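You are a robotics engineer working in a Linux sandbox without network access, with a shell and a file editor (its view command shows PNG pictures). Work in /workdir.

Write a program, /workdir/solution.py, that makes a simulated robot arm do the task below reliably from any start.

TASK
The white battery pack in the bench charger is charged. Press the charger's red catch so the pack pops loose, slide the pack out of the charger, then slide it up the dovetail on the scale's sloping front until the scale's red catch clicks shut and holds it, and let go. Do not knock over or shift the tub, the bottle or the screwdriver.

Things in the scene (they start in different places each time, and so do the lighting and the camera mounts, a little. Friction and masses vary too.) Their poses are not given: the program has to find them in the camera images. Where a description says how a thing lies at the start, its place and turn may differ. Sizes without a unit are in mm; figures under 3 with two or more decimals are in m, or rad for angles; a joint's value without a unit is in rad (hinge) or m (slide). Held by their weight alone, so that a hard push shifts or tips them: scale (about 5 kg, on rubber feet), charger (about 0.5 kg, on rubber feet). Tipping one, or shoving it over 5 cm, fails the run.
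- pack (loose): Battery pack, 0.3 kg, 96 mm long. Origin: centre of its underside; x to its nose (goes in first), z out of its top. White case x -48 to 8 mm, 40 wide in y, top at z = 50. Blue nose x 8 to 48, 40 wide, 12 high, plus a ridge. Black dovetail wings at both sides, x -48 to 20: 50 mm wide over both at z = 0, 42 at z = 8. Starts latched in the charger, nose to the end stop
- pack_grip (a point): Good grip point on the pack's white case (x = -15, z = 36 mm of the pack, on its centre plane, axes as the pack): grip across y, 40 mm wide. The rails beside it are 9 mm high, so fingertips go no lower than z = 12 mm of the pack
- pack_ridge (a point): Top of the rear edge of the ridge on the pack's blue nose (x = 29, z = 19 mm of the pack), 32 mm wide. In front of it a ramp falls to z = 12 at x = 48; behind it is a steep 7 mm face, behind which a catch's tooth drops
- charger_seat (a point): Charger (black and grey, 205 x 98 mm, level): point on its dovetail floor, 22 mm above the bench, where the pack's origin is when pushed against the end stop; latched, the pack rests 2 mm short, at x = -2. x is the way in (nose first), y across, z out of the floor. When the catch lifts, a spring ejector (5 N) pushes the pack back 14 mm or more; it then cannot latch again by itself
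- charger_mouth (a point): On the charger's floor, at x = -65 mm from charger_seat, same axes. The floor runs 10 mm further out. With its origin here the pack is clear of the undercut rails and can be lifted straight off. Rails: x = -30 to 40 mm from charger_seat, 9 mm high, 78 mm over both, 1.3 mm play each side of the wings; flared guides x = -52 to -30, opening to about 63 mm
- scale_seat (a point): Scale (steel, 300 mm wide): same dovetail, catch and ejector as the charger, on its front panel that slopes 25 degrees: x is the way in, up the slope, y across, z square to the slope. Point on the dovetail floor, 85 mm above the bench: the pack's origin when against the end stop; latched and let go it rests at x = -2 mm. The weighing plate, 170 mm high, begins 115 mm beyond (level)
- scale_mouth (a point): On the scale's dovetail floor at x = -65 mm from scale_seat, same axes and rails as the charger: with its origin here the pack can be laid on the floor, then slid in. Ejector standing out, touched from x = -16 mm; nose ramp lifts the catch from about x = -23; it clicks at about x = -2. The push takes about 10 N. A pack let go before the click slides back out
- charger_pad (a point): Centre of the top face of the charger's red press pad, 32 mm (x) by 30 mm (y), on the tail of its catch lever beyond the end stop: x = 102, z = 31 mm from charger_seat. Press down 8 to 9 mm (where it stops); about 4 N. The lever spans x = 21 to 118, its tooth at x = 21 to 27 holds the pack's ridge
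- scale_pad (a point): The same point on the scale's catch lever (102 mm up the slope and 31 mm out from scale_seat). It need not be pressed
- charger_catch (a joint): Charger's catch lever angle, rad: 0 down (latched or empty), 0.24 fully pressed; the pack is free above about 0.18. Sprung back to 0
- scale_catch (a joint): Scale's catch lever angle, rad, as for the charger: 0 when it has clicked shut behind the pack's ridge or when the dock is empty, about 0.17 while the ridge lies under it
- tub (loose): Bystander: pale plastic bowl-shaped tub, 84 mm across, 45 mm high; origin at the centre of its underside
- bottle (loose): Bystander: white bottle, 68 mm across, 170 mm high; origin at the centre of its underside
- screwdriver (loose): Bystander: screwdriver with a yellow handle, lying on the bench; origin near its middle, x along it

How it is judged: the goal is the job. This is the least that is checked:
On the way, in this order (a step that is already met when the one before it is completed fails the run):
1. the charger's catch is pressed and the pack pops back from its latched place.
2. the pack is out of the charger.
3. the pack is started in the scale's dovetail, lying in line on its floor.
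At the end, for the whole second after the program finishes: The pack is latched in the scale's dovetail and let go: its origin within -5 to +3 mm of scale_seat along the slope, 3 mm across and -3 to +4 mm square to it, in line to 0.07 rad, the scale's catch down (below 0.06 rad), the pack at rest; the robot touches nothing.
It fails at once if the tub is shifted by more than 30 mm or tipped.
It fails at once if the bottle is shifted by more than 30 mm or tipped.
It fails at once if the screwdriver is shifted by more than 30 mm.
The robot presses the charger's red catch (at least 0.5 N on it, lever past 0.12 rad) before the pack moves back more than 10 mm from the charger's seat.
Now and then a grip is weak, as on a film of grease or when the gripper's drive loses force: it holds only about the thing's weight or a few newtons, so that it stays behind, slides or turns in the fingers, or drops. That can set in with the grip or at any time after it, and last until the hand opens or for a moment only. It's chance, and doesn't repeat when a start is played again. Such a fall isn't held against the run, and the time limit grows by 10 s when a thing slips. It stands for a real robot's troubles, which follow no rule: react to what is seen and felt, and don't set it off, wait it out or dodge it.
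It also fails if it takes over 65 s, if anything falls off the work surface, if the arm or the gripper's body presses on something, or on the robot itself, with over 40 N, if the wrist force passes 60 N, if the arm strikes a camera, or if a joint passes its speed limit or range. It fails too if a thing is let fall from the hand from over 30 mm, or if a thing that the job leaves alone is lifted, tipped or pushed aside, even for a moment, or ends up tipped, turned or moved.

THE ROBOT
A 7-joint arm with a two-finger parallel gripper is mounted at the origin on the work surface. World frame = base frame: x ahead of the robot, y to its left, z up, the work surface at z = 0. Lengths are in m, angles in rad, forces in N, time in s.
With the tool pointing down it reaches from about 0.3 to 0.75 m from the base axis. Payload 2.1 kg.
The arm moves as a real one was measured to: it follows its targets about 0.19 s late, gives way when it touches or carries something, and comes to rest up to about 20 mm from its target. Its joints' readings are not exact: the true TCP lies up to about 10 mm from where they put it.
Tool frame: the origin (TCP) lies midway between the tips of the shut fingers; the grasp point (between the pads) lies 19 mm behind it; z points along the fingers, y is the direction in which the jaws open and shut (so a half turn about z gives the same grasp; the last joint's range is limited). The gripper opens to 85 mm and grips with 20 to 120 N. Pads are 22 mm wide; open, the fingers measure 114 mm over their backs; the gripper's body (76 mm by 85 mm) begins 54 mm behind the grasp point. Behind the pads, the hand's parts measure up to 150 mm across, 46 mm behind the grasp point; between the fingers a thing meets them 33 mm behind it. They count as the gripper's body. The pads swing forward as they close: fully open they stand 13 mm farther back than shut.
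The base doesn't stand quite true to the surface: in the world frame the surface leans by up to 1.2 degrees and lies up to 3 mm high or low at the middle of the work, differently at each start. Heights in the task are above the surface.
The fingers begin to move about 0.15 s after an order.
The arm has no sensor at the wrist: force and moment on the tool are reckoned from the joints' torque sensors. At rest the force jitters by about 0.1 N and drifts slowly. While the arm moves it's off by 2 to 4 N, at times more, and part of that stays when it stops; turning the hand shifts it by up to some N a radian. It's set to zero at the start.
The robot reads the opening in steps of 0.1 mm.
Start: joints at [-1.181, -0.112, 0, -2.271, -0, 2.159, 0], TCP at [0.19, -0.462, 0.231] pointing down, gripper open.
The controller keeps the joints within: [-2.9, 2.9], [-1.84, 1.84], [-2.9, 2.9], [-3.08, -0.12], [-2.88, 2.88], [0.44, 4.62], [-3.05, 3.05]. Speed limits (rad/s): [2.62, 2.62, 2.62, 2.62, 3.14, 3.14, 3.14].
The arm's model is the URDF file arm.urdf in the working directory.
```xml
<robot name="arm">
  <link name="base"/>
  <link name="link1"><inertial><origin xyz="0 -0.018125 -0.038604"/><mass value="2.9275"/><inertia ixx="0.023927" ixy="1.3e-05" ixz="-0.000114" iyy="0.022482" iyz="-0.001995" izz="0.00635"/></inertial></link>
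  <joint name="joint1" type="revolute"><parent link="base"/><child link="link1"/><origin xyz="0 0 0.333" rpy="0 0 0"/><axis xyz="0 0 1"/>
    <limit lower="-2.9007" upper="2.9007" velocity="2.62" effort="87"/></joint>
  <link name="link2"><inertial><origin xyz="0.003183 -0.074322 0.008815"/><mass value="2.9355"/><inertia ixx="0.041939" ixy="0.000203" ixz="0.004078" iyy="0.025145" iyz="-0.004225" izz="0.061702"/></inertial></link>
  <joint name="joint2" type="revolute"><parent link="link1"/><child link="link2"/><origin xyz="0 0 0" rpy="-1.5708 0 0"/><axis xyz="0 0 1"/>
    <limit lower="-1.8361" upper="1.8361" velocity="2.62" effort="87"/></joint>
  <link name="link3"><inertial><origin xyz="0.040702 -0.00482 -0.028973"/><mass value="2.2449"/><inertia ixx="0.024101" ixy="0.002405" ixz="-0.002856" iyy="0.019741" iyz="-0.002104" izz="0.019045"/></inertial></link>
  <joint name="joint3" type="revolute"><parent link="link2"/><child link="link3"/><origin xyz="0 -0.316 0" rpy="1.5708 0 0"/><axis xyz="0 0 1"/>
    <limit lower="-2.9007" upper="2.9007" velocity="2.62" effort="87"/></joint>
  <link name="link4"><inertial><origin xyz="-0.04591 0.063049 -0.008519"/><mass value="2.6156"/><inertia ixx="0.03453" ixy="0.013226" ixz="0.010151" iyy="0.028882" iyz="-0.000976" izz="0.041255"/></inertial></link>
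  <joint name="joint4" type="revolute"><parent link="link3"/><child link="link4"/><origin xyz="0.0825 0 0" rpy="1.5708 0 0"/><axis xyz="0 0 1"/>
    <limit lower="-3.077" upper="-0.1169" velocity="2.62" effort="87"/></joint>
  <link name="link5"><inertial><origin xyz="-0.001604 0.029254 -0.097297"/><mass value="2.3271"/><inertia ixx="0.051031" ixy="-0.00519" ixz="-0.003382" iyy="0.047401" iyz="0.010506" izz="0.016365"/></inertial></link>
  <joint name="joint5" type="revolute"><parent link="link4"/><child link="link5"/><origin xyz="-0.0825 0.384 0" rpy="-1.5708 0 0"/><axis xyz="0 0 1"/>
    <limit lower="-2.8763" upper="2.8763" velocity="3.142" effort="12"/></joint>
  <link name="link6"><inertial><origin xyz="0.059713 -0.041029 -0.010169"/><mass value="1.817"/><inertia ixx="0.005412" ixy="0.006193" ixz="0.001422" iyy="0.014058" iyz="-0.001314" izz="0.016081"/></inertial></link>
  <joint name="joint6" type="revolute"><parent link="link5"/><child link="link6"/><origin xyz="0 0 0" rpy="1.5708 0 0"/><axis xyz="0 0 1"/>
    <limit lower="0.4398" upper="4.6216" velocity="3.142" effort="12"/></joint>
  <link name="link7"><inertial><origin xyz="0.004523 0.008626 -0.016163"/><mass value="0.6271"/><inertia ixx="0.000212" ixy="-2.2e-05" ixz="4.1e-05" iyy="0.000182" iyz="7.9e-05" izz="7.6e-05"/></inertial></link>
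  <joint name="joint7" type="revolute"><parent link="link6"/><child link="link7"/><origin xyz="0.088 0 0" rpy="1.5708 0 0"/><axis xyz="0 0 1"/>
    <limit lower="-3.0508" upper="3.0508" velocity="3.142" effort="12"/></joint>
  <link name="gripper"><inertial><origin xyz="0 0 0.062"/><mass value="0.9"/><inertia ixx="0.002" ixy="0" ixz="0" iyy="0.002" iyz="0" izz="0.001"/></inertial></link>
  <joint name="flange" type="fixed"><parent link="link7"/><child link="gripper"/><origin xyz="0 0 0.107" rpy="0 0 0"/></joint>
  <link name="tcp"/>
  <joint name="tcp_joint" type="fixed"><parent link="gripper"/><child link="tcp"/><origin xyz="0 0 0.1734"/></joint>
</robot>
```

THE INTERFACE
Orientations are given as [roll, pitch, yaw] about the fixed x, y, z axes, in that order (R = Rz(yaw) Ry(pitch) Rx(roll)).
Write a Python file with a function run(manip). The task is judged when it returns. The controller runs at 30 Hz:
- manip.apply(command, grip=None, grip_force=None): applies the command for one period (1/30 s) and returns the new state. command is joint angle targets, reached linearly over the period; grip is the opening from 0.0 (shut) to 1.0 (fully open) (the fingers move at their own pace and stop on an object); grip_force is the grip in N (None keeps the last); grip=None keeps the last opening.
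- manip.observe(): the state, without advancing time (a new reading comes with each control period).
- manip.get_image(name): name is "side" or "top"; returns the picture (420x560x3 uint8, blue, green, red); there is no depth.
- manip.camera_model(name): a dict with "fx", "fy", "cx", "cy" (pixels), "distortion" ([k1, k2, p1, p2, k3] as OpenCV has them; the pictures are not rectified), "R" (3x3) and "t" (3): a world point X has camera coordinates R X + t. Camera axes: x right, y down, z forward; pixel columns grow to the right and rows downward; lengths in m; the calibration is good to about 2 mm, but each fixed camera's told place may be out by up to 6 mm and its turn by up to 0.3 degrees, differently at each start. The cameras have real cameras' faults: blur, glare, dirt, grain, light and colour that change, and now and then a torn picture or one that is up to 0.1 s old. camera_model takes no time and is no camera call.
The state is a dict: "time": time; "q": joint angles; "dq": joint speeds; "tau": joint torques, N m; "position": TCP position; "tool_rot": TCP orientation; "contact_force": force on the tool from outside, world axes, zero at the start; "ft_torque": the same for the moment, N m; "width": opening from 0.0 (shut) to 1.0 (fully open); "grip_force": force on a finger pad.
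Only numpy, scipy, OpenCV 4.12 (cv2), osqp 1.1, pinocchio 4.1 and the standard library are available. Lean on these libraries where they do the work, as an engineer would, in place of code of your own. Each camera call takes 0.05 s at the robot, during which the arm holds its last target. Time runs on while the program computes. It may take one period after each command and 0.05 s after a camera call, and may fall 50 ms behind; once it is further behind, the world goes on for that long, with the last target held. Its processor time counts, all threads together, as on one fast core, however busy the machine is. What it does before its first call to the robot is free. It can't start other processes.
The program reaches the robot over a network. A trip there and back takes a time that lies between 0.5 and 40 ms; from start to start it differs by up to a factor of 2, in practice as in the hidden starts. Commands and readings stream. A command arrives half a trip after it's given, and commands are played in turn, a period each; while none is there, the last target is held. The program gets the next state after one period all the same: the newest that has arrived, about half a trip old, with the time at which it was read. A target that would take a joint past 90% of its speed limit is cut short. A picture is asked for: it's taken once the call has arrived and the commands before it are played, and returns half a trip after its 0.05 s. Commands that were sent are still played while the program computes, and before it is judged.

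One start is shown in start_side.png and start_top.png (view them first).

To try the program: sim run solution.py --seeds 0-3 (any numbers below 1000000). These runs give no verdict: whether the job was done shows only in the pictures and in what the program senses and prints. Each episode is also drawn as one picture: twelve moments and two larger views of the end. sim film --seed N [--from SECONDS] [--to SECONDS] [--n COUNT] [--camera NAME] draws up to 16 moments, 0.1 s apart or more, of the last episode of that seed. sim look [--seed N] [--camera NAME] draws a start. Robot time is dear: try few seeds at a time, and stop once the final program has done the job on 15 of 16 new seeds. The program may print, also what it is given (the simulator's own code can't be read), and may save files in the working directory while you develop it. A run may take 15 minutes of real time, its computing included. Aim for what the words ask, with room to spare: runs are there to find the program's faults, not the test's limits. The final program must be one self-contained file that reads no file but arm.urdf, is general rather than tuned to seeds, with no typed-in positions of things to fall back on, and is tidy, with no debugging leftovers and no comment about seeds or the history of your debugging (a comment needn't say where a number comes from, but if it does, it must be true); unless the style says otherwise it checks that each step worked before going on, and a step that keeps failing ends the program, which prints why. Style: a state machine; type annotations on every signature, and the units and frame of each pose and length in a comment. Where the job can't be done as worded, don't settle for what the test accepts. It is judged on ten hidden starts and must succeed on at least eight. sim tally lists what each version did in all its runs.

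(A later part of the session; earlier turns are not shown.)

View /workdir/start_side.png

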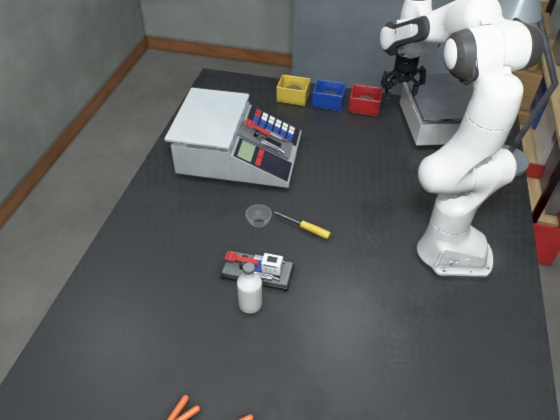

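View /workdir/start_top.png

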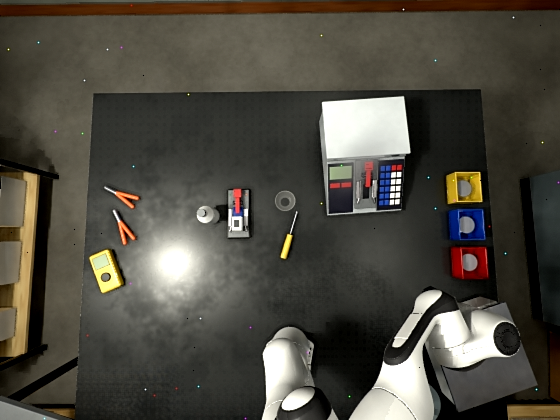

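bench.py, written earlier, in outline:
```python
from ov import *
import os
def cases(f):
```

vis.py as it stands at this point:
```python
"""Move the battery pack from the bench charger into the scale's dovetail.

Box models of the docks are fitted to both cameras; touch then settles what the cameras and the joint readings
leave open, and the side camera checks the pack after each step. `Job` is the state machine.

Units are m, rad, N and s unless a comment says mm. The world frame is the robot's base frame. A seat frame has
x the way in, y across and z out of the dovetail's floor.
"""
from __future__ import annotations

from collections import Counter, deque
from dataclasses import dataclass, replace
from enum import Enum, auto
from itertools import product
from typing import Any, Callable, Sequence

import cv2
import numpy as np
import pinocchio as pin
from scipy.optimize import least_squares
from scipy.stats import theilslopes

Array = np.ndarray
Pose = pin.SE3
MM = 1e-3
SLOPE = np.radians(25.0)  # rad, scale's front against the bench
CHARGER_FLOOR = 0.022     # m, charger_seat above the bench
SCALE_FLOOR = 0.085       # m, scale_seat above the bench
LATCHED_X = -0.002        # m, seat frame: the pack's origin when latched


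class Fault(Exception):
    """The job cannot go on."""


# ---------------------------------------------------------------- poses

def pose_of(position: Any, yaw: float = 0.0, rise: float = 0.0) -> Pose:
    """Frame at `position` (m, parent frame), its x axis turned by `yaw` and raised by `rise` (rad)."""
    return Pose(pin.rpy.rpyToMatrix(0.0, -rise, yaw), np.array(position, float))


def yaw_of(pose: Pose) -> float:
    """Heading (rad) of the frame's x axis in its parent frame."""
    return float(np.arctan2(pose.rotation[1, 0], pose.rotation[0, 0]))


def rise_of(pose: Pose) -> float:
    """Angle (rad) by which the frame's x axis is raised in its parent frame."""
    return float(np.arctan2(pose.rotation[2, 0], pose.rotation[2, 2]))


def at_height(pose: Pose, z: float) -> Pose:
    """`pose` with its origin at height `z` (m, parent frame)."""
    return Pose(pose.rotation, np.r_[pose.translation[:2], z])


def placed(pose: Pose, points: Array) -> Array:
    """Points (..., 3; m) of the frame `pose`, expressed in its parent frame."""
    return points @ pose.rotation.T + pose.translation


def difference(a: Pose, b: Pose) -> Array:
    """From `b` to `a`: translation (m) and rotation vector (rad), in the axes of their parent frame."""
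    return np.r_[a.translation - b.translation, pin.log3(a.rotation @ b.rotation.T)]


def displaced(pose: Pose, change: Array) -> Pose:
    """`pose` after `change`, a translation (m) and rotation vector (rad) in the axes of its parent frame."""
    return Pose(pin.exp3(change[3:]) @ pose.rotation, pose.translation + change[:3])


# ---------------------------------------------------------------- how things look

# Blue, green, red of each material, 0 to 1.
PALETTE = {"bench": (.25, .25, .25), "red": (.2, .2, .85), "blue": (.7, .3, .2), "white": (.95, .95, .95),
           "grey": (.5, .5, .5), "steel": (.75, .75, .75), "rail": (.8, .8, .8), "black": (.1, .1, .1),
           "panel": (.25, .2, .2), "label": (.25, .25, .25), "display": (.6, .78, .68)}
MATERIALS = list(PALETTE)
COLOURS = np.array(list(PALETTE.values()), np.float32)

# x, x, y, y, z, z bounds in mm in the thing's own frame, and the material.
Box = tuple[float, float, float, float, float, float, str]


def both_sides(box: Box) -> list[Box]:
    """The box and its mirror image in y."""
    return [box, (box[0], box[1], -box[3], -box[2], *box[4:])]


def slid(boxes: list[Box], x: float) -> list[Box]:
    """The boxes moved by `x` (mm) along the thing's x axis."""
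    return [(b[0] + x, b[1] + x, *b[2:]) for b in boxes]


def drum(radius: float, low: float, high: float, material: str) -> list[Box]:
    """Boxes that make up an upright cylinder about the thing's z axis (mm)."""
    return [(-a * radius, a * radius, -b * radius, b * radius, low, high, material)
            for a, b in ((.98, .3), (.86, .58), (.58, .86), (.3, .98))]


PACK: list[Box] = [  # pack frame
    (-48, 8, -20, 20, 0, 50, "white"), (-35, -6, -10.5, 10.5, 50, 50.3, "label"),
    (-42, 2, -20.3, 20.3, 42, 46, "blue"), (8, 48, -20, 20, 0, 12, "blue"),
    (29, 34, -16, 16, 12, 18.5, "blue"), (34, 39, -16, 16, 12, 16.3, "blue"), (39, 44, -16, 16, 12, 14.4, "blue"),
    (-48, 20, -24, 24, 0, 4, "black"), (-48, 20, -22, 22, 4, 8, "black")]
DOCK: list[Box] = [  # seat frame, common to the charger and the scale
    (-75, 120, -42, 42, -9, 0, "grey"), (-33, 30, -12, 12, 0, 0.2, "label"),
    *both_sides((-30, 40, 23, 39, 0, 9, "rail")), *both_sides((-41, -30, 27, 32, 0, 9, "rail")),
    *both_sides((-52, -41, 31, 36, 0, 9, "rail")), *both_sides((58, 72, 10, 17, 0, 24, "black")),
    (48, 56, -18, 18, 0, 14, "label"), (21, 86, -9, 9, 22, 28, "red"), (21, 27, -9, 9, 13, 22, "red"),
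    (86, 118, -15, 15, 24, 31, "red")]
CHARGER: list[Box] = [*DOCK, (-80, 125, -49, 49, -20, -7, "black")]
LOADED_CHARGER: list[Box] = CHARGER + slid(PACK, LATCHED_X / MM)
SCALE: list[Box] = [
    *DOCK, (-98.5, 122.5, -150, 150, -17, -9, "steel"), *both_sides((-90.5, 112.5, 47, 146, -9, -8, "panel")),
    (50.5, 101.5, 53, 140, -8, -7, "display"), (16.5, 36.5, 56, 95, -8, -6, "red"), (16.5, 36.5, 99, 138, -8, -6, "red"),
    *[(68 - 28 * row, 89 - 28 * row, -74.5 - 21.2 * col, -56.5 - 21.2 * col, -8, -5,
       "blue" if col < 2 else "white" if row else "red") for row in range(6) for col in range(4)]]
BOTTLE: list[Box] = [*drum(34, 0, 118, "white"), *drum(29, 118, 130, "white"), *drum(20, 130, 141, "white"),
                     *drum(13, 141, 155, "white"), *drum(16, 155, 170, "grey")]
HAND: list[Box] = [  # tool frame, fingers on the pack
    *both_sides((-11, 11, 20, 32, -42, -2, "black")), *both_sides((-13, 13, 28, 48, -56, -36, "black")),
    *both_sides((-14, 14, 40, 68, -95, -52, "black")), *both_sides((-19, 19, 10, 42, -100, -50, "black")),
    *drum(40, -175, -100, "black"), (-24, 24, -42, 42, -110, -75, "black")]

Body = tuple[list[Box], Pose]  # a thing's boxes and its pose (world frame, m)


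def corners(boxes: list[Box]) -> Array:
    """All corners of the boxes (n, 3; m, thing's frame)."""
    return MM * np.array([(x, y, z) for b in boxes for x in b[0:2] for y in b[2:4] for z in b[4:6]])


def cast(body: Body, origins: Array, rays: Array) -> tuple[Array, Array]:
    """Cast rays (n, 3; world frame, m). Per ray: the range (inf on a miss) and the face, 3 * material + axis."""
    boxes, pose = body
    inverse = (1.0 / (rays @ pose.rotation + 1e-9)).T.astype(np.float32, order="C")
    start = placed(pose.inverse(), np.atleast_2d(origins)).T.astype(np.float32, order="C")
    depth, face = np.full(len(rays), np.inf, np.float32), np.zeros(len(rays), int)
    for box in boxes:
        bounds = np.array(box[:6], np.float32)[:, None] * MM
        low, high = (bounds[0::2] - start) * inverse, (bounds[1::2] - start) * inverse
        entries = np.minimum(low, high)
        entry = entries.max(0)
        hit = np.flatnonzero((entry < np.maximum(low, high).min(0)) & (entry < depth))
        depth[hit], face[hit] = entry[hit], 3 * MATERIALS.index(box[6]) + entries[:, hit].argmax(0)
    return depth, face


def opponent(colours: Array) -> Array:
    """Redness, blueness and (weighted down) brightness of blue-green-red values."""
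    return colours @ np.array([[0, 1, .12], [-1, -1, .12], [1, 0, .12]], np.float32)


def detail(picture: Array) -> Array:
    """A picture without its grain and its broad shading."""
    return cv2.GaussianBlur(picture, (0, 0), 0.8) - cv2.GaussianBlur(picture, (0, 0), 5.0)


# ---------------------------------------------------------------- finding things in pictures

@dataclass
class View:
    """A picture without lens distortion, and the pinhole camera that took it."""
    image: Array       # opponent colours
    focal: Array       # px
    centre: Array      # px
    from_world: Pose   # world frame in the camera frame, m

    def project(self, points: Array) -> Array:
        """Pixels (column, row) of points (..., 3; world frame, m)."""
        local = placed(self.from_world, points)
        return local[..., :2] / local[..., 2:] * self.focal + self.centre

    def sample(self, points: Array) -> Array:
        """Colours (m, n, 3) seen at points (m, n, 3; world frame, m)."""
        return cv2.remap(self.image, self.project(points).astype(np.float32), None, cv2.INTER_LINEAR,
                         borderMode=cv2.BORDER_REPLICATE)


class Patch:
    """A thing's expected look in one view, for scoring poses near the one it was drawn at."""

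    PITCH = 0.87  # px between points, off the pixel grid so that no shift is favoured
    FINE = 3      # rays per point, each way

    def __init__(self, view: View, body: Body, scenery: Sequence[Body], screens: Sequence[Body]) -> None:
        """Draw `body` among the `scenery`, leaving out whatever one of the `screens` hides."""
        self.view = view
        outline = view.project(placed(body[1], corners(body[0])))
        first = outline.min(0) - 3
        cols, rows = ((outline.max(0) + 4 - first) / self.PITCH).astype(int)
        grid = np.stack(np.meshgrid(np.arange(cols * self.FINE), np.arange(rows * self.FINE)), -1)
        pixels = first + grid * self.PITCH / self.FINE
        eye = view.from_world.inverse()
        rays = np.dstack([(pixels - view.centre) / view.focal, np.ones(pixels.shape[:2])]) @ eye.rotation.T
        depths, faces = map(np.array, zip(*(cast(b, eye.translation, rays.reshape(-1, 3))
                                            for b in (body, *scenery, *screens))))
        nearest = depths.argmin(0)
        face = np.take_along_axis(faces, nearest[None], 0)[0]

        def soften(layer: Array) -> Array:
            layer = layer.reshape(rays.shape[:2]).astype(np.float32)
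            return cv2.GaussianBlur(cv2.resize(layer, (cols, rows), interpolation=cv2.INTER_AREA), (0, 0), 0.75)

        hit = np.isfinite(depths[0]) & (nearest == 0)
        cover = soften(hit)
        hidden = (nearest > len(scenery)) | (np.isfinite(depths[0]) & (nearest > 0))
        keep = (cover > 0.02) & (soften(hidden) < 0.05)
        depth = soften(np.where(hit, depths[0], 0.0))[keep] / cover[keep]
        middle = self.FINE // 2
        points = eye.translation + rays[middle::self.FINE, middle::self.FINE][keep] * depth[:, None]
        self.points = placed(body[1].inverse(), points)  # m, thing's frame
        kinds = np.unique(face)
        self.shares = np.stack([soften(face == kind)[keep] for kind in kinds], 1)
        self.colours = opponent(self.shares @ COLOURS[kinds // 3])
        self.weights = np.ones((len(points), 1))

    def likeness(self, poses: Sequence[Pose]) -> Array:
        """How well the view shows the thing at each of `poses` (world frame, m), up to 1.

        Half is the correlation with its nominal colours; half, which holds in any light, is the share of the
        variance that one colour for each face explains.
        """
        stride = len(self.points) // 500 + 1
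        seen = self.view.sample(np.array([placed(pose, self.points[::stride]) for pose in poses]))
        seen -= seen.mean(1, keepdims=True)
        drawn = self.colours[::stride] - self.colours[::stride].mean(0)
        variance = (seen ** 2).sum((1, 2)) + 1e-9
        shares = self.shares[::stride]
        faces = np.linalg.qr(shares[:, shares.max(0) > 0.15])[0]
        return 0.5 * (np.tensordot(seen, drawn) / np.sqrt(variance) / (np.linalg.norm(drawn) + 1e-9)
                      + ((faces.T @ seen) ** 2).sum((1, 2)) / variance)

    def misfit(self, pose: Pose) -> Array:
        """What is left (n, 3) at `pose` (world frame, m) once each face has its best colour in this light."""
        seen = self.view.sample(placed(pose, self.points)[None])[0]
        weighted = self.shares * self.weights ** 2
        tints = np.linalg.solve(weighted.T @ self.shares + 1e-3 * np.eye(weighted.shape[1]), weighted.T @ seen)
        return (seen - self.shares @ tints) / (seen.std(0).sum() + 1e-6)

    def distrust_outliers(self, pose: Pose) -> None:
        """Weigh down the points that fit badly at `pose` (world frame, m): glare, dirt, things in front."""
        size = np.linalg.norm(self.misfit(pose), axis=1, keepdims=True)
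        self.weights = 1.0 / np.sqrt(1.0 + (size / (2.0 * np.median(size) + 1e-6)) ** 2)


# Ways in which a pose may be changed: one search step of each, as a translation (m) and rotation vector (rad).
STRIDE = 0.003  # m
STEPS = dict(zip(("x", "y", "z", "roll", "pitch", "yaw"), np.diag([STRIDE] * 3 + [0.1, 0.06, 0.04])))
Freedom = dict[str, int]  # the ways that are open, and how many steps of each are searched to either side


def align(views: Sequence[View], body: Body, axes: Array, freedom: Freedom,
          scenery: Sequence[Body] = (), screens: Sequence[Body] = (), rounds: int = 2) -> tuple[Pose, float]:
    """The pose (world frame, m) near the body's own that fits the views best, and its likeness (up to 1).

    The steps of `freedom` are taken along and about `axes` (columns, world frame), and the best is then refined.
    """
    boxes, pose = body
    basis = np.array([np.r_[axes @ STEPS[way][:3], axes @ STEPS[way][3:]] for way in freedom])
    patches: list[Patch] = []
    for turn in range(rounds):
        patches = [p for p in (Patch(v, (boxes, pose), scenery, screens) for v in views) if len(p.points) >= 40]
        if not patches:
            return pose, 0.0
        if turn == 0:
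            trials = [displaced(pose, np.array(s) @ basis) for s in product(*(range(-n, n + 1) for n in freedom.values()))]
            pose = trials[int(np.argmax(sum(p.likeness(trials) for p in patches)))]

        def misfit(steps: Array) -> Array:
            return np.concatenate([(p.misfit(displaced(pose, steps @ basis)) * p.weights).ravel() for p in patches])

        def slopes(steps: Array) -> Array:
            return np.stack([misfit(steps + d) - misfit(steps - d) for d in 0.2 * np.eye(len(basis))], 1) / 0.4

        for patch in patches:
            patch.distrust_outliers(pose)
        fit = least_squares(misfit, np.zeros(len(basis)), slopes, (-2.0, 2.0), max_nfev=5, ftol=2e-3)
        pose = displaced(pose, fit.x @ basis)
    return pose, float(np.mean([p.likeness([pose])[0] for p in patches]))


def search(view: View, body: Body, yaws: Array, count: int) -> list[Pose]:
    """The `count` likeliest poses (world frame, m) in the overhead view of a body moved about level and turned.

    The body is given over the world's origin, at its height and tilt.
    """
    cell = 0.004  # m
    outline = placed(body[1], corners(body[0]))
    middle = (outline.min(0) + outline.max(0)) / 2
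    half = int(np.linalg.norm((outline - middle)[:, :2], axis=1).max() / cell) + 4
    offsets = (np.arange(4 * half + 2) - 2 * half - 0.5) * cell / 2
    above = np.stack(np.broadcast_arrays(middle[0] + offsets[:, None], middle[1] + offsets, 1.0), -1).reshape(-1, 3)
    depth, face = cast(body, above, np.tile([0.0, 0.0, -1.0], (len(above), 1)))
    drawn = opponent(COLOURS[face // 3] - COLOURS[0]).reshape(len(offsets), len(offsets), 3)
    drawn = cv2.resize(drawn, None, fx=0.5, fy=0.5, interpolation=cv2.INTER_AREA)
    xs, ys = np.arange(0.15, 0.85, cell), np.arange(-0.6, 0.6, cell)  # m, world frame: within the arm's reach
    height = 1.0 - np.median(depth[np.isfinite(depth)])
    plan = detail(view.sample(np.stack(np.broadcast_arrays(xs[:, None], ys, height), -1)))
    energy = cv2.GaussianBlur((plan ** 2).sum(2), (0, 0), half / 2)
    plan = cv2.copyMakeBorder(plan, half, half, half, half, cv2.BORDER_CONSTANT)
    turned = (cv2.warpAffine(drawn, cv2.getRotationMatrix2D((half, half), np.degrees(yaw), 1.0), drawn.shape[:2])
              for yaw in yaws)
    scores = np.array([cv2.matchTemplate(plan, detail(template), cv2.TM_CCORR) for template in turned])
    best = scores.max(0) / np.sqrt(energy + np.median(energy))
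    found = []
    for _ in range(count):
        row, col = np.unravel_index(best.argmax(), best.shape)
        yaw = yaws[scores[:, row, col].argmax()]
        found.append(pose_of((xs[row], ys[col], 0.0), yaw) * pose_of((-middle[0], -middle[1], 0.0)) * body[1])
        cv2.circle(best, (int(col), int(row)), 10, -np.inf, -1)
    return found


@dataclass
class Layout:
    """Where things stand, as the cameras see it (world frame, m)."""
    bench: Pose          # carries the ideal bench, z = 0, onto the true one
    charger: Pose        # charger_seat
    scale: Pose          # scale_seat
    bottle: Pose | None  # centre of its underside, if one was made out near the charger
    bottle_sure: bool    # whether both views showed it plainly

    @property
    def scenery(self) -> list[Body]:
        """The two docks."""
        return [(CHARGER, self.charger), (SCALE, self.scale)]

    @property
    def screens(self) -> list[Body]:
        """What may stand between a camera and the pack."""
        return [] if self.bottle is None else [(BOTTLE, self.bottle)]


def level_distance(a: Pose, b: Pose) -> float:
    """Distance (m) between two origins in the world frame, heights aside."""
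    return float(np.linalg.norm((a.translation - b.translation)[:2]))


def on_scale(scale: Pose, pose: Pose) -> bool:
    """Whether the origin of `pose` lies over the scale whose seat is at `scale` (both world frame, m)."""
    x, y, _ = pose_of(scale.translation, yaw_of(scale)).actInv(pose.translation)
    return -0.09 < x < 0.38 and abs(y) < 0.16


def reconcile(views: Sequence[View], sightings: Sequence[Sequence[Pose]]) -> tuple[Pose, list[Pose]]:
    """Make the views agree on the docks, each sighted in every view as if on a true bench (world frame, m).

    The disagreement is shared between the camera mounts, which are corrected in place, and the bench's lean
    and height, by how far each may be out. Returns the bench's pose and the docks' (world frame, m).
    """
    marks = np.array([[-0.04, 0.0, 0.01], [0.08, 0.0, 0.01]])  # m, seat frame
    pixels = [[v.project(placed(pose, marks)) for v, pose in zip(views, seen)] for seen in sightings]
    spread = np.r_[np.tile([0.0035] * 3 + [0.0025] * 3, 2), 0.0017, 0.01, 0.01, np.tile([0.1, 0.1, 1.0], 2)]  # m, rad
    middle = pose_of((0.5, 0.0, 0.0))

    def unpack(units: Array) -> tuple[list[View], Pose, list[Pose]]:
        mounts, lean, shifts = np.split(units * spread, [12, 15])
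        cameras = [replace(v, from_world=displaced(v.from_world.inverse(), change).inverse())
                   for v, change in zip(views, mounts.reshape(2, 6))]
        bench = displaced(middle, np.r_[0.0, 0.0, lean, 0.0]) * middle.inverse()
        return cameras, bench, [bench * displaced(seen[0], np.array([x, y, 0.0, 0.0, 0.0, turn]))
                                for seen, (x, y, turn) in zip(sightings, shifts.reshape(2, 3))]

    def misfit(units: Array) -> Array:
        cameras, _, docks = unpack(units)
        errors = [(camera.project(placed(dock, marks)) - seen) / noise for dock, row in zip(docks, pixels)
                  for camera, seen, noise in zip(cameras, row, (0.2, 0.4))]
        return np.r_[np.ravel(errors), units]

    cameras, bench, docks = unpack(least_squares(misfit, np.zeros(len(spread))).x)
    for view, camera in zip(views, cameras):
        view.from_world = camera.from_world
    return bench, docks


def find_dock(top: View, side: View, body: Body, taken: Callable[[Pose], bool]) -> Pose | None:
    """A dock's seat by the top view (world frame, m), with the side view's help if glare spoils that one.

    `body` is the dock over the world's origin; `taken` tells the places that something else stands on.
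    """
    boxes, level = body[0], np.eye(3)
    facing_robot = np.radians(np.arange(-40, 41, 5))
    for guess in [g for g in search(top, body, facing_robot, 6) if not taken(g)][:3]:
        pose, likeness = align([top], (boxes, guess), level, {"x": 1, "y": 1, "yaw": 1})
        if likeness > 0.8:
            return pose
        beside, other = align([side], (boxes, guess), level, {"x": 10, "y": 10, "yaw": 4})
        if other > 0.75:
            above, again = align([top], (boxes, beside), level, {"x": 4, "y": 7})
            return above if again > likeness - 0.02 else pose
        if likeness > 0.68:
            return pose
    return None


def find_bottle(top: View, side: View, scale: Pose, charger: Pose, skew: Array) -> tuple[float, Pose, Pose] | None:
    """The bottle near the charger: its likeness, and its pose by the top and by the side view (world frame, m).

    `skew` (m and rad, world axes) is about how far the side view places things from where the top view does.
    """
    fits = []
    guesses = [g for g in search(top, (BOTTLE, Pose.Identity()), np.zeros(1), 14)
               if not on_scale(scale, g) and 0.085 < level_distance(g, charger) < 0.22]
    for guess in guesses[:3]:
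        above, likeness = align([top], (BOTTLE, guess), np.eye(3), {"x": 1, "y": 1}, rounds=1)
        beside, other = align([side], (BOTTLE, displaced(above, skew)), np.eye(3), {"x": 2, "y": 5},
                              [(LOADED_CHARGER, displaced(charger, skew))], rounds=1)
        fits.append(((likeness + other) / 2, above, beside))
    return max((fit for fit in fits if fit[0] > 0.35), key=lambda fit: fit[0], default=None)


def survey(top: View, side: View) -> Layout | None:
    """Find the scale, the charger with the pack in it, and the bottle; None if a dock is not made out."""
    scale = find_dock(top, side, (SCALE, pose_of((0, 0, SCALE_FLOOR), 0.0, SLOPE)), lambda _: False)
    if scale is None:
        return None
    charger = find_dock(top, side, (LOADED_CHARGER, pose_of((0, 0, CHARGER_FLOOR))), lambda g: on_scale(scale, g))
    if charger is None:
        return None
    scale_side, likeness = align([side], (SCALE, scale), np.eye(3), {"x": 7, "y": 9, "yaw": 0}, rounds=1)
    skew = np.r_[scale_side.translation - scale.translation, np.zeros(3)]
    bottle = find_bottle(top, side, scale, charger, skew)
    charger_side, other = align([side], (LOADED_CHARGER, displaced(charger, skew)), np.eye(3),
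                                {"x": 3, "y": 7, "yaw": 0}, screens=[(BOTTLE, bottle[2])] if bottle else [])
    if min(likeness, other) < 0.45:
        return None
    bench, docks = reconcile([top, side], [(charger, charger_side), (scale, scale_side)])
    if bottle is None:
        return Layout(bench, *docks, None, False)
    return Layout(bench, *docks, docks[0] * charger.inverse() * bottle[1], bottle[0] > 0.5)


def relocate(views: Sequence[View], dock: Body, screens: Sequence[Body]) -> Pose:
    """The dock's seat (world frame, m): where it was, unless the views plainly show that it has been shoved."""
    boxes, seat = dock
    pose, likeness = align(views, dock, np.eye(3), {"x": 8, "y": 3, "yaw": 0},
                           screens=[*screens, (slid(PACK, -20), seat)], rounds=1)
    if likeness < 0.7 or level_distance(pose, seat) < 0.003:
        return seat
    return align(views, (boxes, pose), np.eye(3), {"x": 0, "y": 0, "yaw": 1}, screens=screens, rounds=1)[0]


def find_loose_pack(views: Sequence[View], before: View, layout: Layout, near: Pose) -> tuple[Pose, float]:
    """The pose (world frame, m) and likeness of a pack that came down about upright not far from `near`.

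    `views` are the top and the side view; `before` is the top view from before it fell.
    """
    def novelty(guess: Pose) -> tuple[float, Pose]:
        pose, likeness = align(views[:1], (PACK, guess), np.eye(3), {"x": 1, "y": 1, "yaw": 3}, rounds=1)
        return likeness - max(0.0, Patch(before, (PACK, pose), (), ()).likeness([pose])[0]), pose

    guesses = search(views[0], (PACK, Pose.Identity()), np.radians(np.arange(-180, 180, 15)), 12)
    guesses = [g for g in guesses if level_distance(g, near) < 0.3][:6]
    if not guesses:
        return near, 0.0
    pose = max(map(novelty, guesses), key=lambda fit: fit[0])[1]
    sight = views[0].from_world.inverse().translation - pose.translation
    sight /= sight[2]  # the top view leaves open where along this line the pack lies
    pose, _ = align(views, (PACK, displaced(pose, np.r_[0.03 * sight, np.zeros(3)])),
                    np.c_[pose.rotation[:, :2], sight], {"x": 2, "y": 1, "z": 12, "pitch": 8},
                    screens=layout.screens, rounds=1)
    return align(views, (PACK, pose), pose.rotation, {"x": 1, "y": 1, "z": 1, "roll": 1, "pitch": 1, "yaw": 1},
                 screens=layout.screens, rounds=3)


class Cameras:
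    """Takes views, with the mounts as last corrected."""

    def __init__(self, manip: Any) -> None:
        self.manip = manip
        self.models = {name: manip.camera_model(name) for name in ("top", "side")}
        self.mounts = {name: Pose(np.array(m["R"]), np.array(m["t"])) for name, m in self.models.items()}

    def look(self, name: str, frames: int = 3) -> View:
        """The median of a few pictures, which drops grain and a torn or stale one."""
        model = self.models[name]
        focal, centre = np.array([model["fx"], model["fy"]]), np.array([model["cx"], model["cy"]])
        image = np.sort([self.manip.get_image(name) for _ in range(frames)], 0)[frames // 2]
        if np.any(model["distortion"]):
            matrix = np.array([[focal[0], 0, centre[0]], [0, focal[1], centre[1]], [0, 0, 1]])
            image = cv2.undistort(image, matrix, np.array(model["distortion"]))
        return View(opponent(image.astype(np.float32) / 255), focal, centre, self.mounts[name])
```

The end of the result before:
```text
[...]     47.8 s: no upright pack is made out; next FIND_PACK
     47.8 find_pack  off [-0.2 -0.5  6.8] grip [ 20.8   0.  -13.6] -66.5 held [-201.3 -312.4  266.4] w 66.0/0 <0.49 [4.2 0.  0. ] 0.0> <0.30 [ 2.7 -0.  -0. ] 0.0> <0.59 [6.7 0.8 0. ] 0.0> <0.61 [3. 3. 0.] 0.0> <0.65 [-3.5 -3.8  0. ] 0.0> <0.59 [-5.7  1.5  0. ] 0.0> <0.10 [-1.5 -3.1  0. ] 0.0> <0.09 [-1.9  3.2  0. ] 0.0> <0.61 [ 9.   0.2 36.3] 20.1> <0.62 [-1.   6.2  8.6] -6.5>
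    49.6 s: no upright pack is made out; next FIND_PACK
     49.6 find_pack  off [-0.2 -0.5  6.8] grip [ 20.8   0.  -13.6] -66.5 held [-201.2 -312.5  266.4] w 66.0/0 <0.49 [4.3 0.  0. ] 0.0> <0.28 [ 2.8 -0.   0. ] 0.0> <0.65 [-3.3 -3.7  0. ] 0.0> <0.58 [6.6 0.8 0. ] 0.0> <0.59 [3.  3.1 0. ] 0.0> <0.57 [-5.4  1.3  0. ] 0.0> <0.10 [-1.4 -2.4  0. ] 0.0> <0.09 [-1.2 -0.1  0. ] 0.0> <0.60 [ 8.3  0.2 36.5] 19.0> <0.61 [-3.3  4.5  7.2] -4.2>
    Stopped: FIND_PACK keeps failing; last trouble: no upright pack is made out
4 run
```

```bash
cd /workdir; cat > a16.py <<'E'
import sys,lg,cv2,numpy as np
rows=[]
for k in sys.argv[2:]:
    d=lg.load(k); seen=set(); A=[]; S=d['K']['S']
    for t,n,im,s in d['I']:
        if n!='side' or t in seen or t<float(sys.argv[1]): continue
        seen.add(t); m=d['cm'][n]; p=(S@[-.14,0,.03,1])[:3]; c=m['R']@p+m['t']; u,v=int(m['fx']*c[0]/c[2]+m['cx']),int(m['fy']*c[1]/c[2]+m['cy'])
        r=65; x=cv2.resize(cv2.getRectSubPix(im,(2*r,2*r),(u,v)),(360,360),interpolation=cv2.INTER_CUBIC); cv2.putText(x,'%s %.1f'%(k,t),(5,15),0,.6,(0,255,255)); A.append(x)
    A=A[:5]; A+=[A[0]*0]*(5-len(A)); rows.append(np.hstack(A))
cv2.imwrite('z4.png',np.vstack(rows))
E
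python3 a16.py 18 590 307 87 505
```

View /workdir/z4.png

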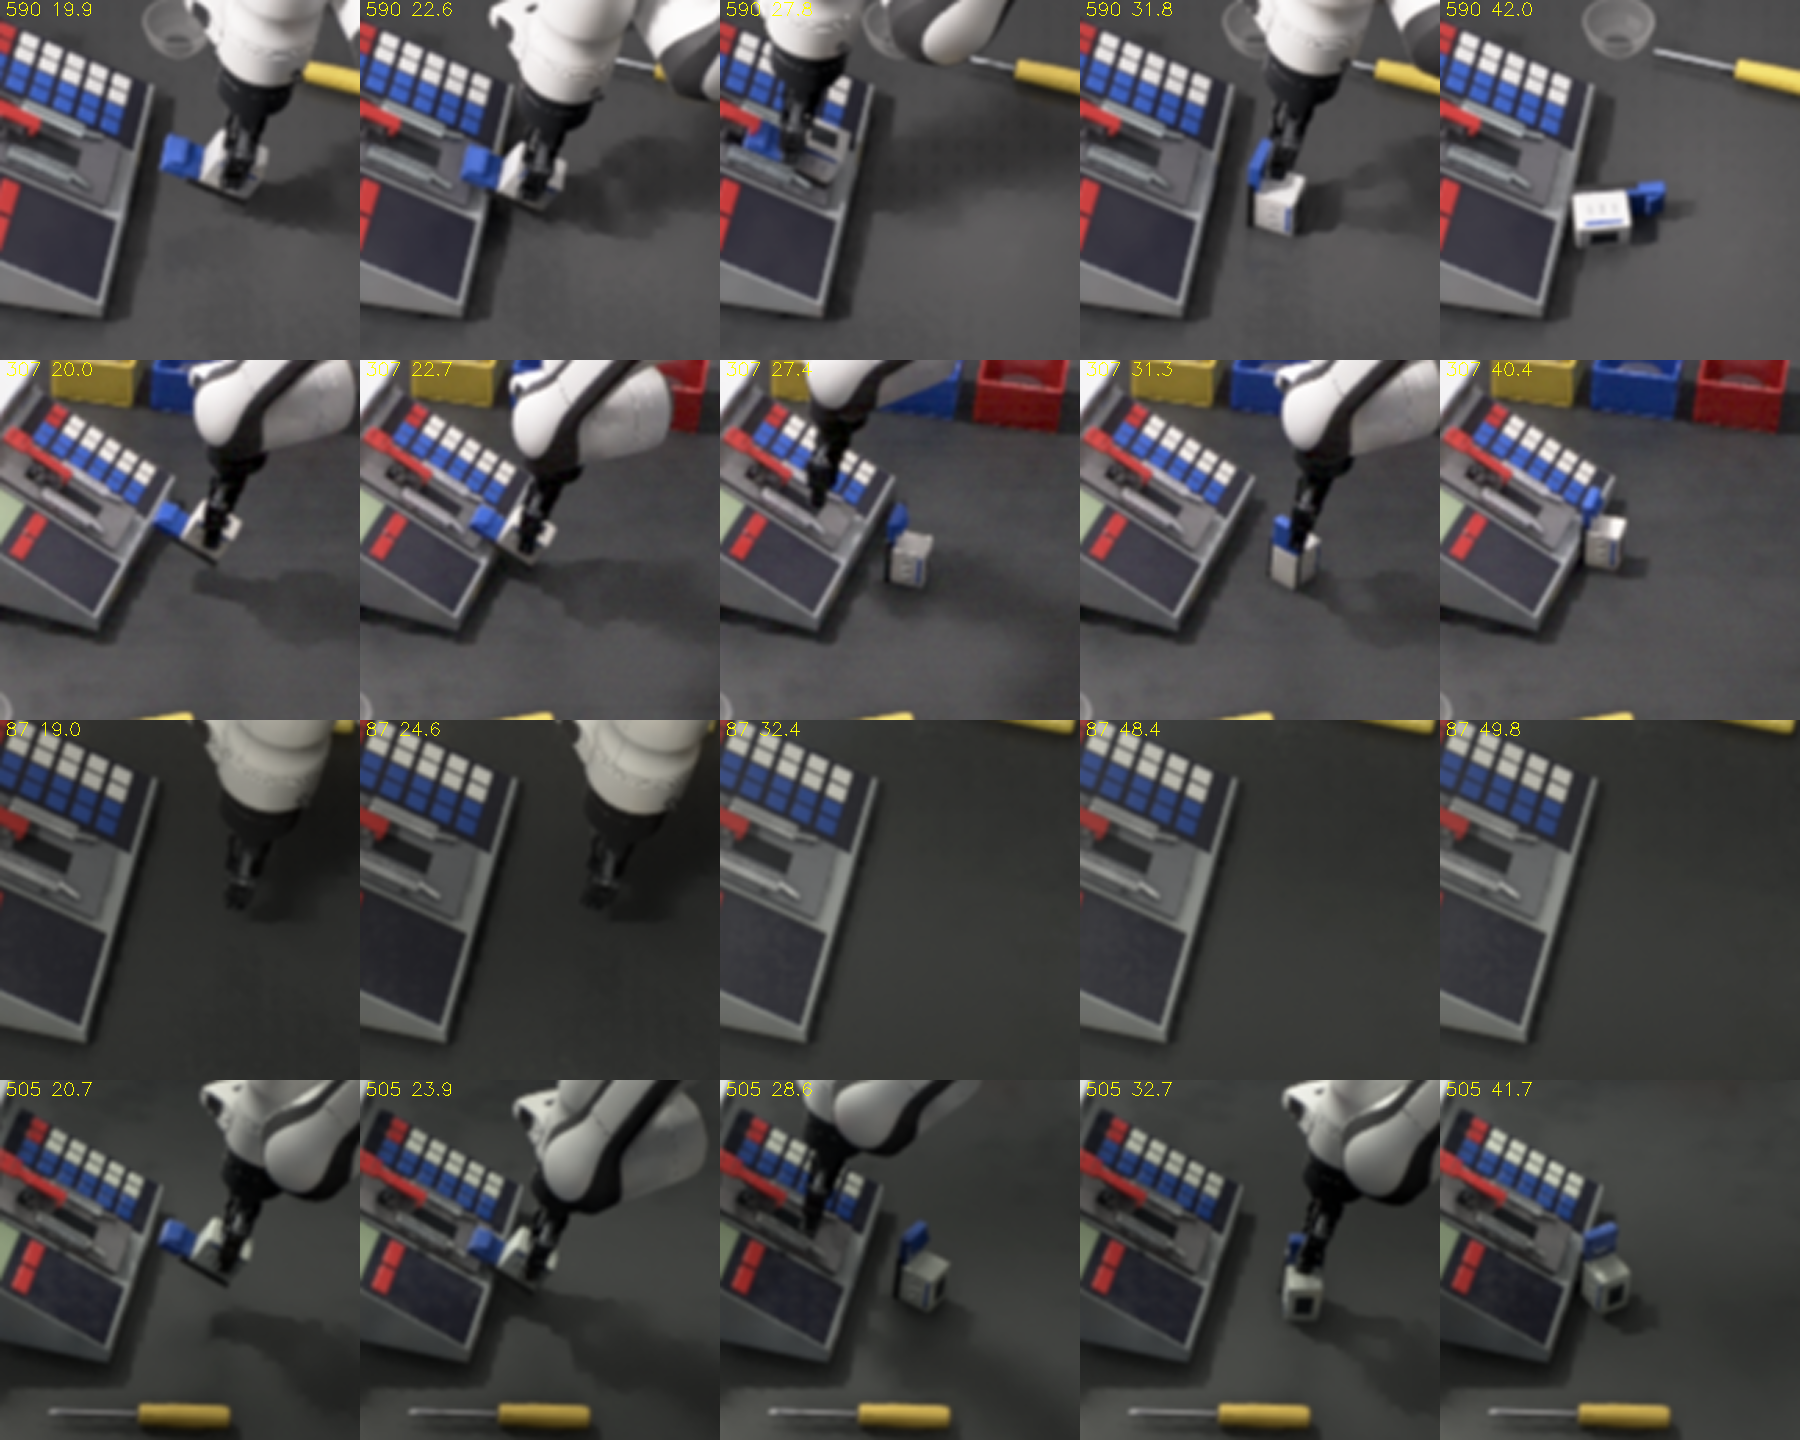

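```bash
cd /workdir; python3 - <<'E'
def rep(a,b):
    global s
    assert s.count(a)==1,(s.count(a),a)
    s=s.replace(a,b)
s=open('vis.py').read()
rep('''    """Heading (rad) of the frame's x axis in its parent frame."""
    return float(np.arctan2(pose.rotation[1, 0], pose.rotation[0, 0]))''','''    """Heading (rad) of the frame in its parent frame, whatever its rise."""
    return float(np.arctan2(-pose.rotation[0, 1], pose.rotation[1, 1]))''')
rep('''Body = tuple[''','''TAIL = np.array([-0.048, 0.0, 0.0])            # m, pack frame: the rear edge of its underside
UPENDED = pose_of(-TAIL[::-1], 0.0, np.pi / 2)  # m: a pack standing on its tail, that edge at the parent's origin

Body = tuple[''')
a=s.index("def find_loose_pack"); b=s.index("class Cameras")
s=s[:a]+'''def new_places(top: View, before: View, posture: Pose, near: Pose) -> list[Pose]:
    """Poses (world frame, m), likeliest first, at which `top` shows a pack and the earlier view `before` does not.

    `posture` is the pack's pose over the world's origin; only places around `near` (world frame, m) count.
    """
    def novelty(guess: Pose) -> tuple[float, Pose]:
        pose, likeness = align([top], (PACK, guess), np.eye(3), {"x": 2, "y": 2, "yaw": 3}, rounds=1)
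        return likeness - max(0.0, Patch(before, (PACK, pose), (), ()).likeness([pose])[0]), pose

    guesses = search(top, (PACK, posture), np.radians(np.arange(-180, 180, 15)), 12)
    guesses = [g for g in guesses if level_distance(g, near) < 0.25][:5]
    return [pose for _, pose in sorted(map(novelty, guesses), key=lambda fit: -fit[0])]


def find_lying_pack(views: Sequence[View], guess: Pose, layout: Layout) -> tuple[Pose, float]:
    """Pose (world frame, m) and likeness of a pack that lies flat or leans on something, from its place by the top view.

    `views` are the top and the side view.
    """
    sight = views[0].from_world.inverse().translation - guess.translation
    sight /= sight[2]  # the top view leaves open where along this line the pack lies
    pose, _ = align(views, (PACK, displaced(guess, np.r_[0.03 * sight, np.zeros(3)])),
                    np.c_[guess.rotation[:, :2], sight], {"x": 2, "y": 1, "z": 12, "pitch": 8},
                    screens=layout.screens, rounds=1)
    return align(views, (PACK, pose), pose.rotation, {"x": 1, "y": 1, "z": 1, "roll": 1, "pitch": 1, "yaw": 1},
                 screens=layout.screens, rounds=3)


def find_upended_pack(views: Sequence[View], guess: Pose, layout: Layout) -> tuple[Pose, float]:
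    """Pose (world frame, m) and likeness of a pack that stands on its tail, from its place by the top view."""
    middle = np.array([-0.048, 0.0, 0.025])  # m, pack frame: of the face it stands on
    place = (*guess.act(middle)[:2], 0.0)
    fits = [align(views, (PACK, layout.bench * pose_of(place, yaw, np.pi / 2) * pose_of(-middle)), np.eye(3),
                  {"x": 4, "y": 4, "yaw": 0}, layout.scenery, layout.screens, 1) for yaw in np.arange(-1.2, 1.3, 0.6)]
    pose = max(fits, key=lambda fit: fit[1])[0]
    return align(views, (PACK, pose), np.eye(3), {"x": 1, "y": 1, "yaw": 4}, layout.scenery, layout.screens, 3)


def find_loose_pack(views: Sequence[View], before: View, layout: Layout, near: Pose) -> tuple[Pose, float]:
    """Pose (world frame, m) and likeness of a pack that came down around `near`, on its underside or its tail.

    `views` are the top and the side view; `before` is the top view from before it fell.
    """
    best = near, 0.0
    for posture, find in ((Pose.Identity(), find_lying_pack), (UPENDED, find_upended_pack)):
        for guess in new_places(views[0], before, posture, near)[:1]:
            best = max(best, find(views, guess, layout), key=lambda fit: fit[1])
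        if best[1] > 0.85:
            break
    return best


'''+s[b:]
open('vis.py','w').write(s)
E
cat > a17.py <<'E'
from bench import *
import time,vis
def one(a):
    f,t=a; d=lg.load('logs/'+f+'.pkl')
    def ims(n,t):
        I=[i for i in d['I'] if i[1]==n]; t0=min((i[0] for i in I),key=lambda x:abs(x-t)); I=[i for i in I if i[0]==t0]; return [i[2] for i in I],I[0][3]
    V=[mk(ims(n,0)[0][-7:],d['cm'][n]) for n in('top','side')]; L=survey(*V)
    W=[mk(ims(n,t)[0],d['cm'][n]) for n in('top','side')]
    for w,v in zip(W,V): w.from_world=v.from_world
    s=[s for s in d['L'] if s['time']<t and s['g']==0 and s['grip_force']>.1 and s['width']>.35][-1]; near=tp(s)
    out=[]
    for post,find in ((Pose.Identity(),find_lying_pack),(UPENDED,find_upended_pack)):
        t0=time.time(); G=new_places(W[0],V[0],post,near); r=find(W,G[0],L) if G else (near,0); out.append((r[1],r[0],time.time()-t0))
    Q=max(out,key=lambda o:o[0])[1]
    return (f,['%.2f yaw %.0f rise %.0f %.1fs'%(l,np.degrees(yaw_of(Q)),np.degrees(rise_of(Q)),T) for l,Q,T in out]),[overlay(w,np.median(ims(n,t)[0],0).astype(np.float32),[(PACK,Q)],Q.translation,r,236) for w,n,r in zip(W,('top','side'),(26,34))]
from multiprocessing import Pool
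A=[('063615_590',37),('064130_307',40),('064130_505',41),('064129_590',42),('064130_87',32),('063353_725',22),('063615_536',29)]+[(a.split(':')[0],float(a.split(':')[1])) for a in sys.argv[1:]]
R=Pool(4).map(one,A)
for r in R: print(*r[0])
sheet(sum((r[1] for r in R),[]),'z1.png',8)
E
export OMP_NUM_THREADS=1 OPENBLAS_NUM_THREADS=1; python3 a17.py
```

View /workdir/z1.png

```text
063615_590 ['0.65 yaw 26 rise 43 1.5s', '0.89 yaw 15 rise 90 0.8s']
064130_307 ['0.59 yaw -19 rise 38 1.5s', '0.87 yaw -7 rise 90 0.8s']
064130_505 ['0.55 yaw -59 rise -20 1.5s', '0.88 yaw -49 rise 90 0.8s']
064129_590 ['0.68 yaw 103 rise 34 1.6s', '0.43 yaw 89 rise 90 0.7s']
064130_87 ['0.61 yaw -139 rise 45 1.6s', '0.49 yaw -1 rise 90 0.8s']
063353_725 ['0.93 yaw 7 rise 2 1.8s', '0.29 yaw 25 rise 90 0.7s']
063615_536 ['0.94 yaw -1 rise -1 1.5s', '0.23 yaw 23 rise 90 0.6s']
```

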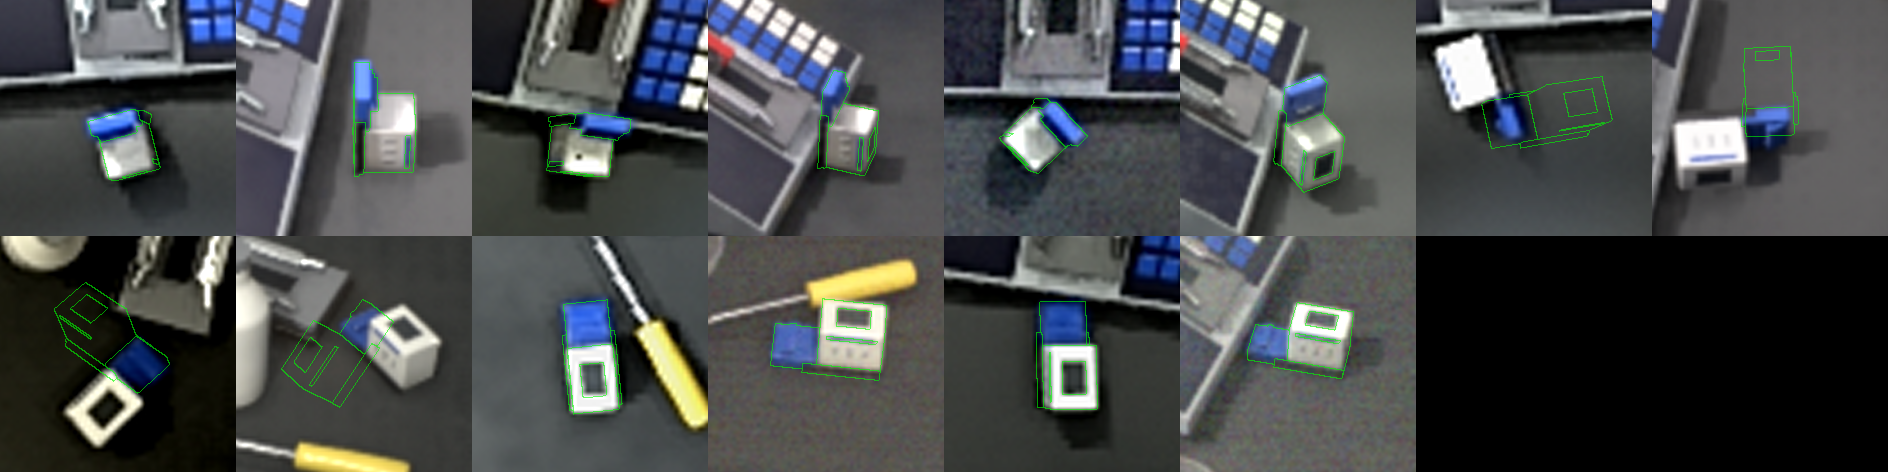

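```bash
cd /workdir; cat > a18.py <<'E'
from bench import *
f,t='064130_87',32; d=lg.load('logs/'+f+'.pkl')
def ims(n,t):
    I=[i for i in d['I'] if i[1]==n]; t0=min((i[0] for i in I),key=lambda x:abs(x-t)); I=[i for i in I if i[0]==t0]; return [i[2] for i in I],I[0][3]
V=[mk(ims(n,0)[0][-7:],d['cm'][n]) for n in('top','side')]; L=survey(*V)
W=[mk(ims(n,t)[0],d['cm'][n]) for n in('top','side')]
for w,v in zip(W,V): w.from_world=v.from_world
s=[s for s in d['L'] if s['time']<t and s['g']==0 and s['grip_force']>.1 and s['width']>.35][-1]; print(s['time'],s['position'])
for g in search(W[0],(PACK,Pose.Identity()),np.radians(np.arange(-180,180,15)),12):
    p,l=align(W[:1],(PACK,g),np.eye(3),{"x": 2, "y": 2, "yaw": 3}, rounds=1); print(g.translation*1e3,round(np.degrees(yaw_of(g))),round(l,2),Patch(V[0],(PACK,p),(),()).likeness([p])[0])
E
python3 a18.py; sim tally | tail -4
```

```text
15.775 [ 0.4 -0.1  0.1]
[ 346. -104.    0.] -45 0.93 0.24150187
[ 390. -140.    0.] 135 0.72 0.13622913
[542. 244.   0.] 90 0.67 0.655666
[ 350. -148.    0.] 60 0.74 0.051057678
[390. -96.   0.] -135 0.74 -0.027419146
[358. 116.   0.] -90 0.08 0.083288506
[362.  -4.   0.] 90 0.12 0.13086411
[530. 300.   0.] -75 0.65 0.6454084
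[314. -76.   0.] 135 0.69 0.017618805
[322.   0.   0.] 60 0.07 0.07907275
[318. 120.   0.] -75 0.13 0.06463222
[402. 116.   0.] -105 0.2 0.1868505
version 10, t.py: 2 runs, on seeds 17-18; peak wrist force 13 N, highest fall 51 mm, largest shift of a thing to be left alone 0 mm
version 11, t.py: 4 runs, on seeds 19-22; peak wrist force 60 N, highest fall 20 mm, largest shift of a thing to be left alone 0 mm
version 12, t.py: 4 runs, on seeds 22-25; peak wrist force 23 N, highest fall 34 mm, largest shift of a thing to be left alone 0 mm
The program as it stands hasn't run.
```

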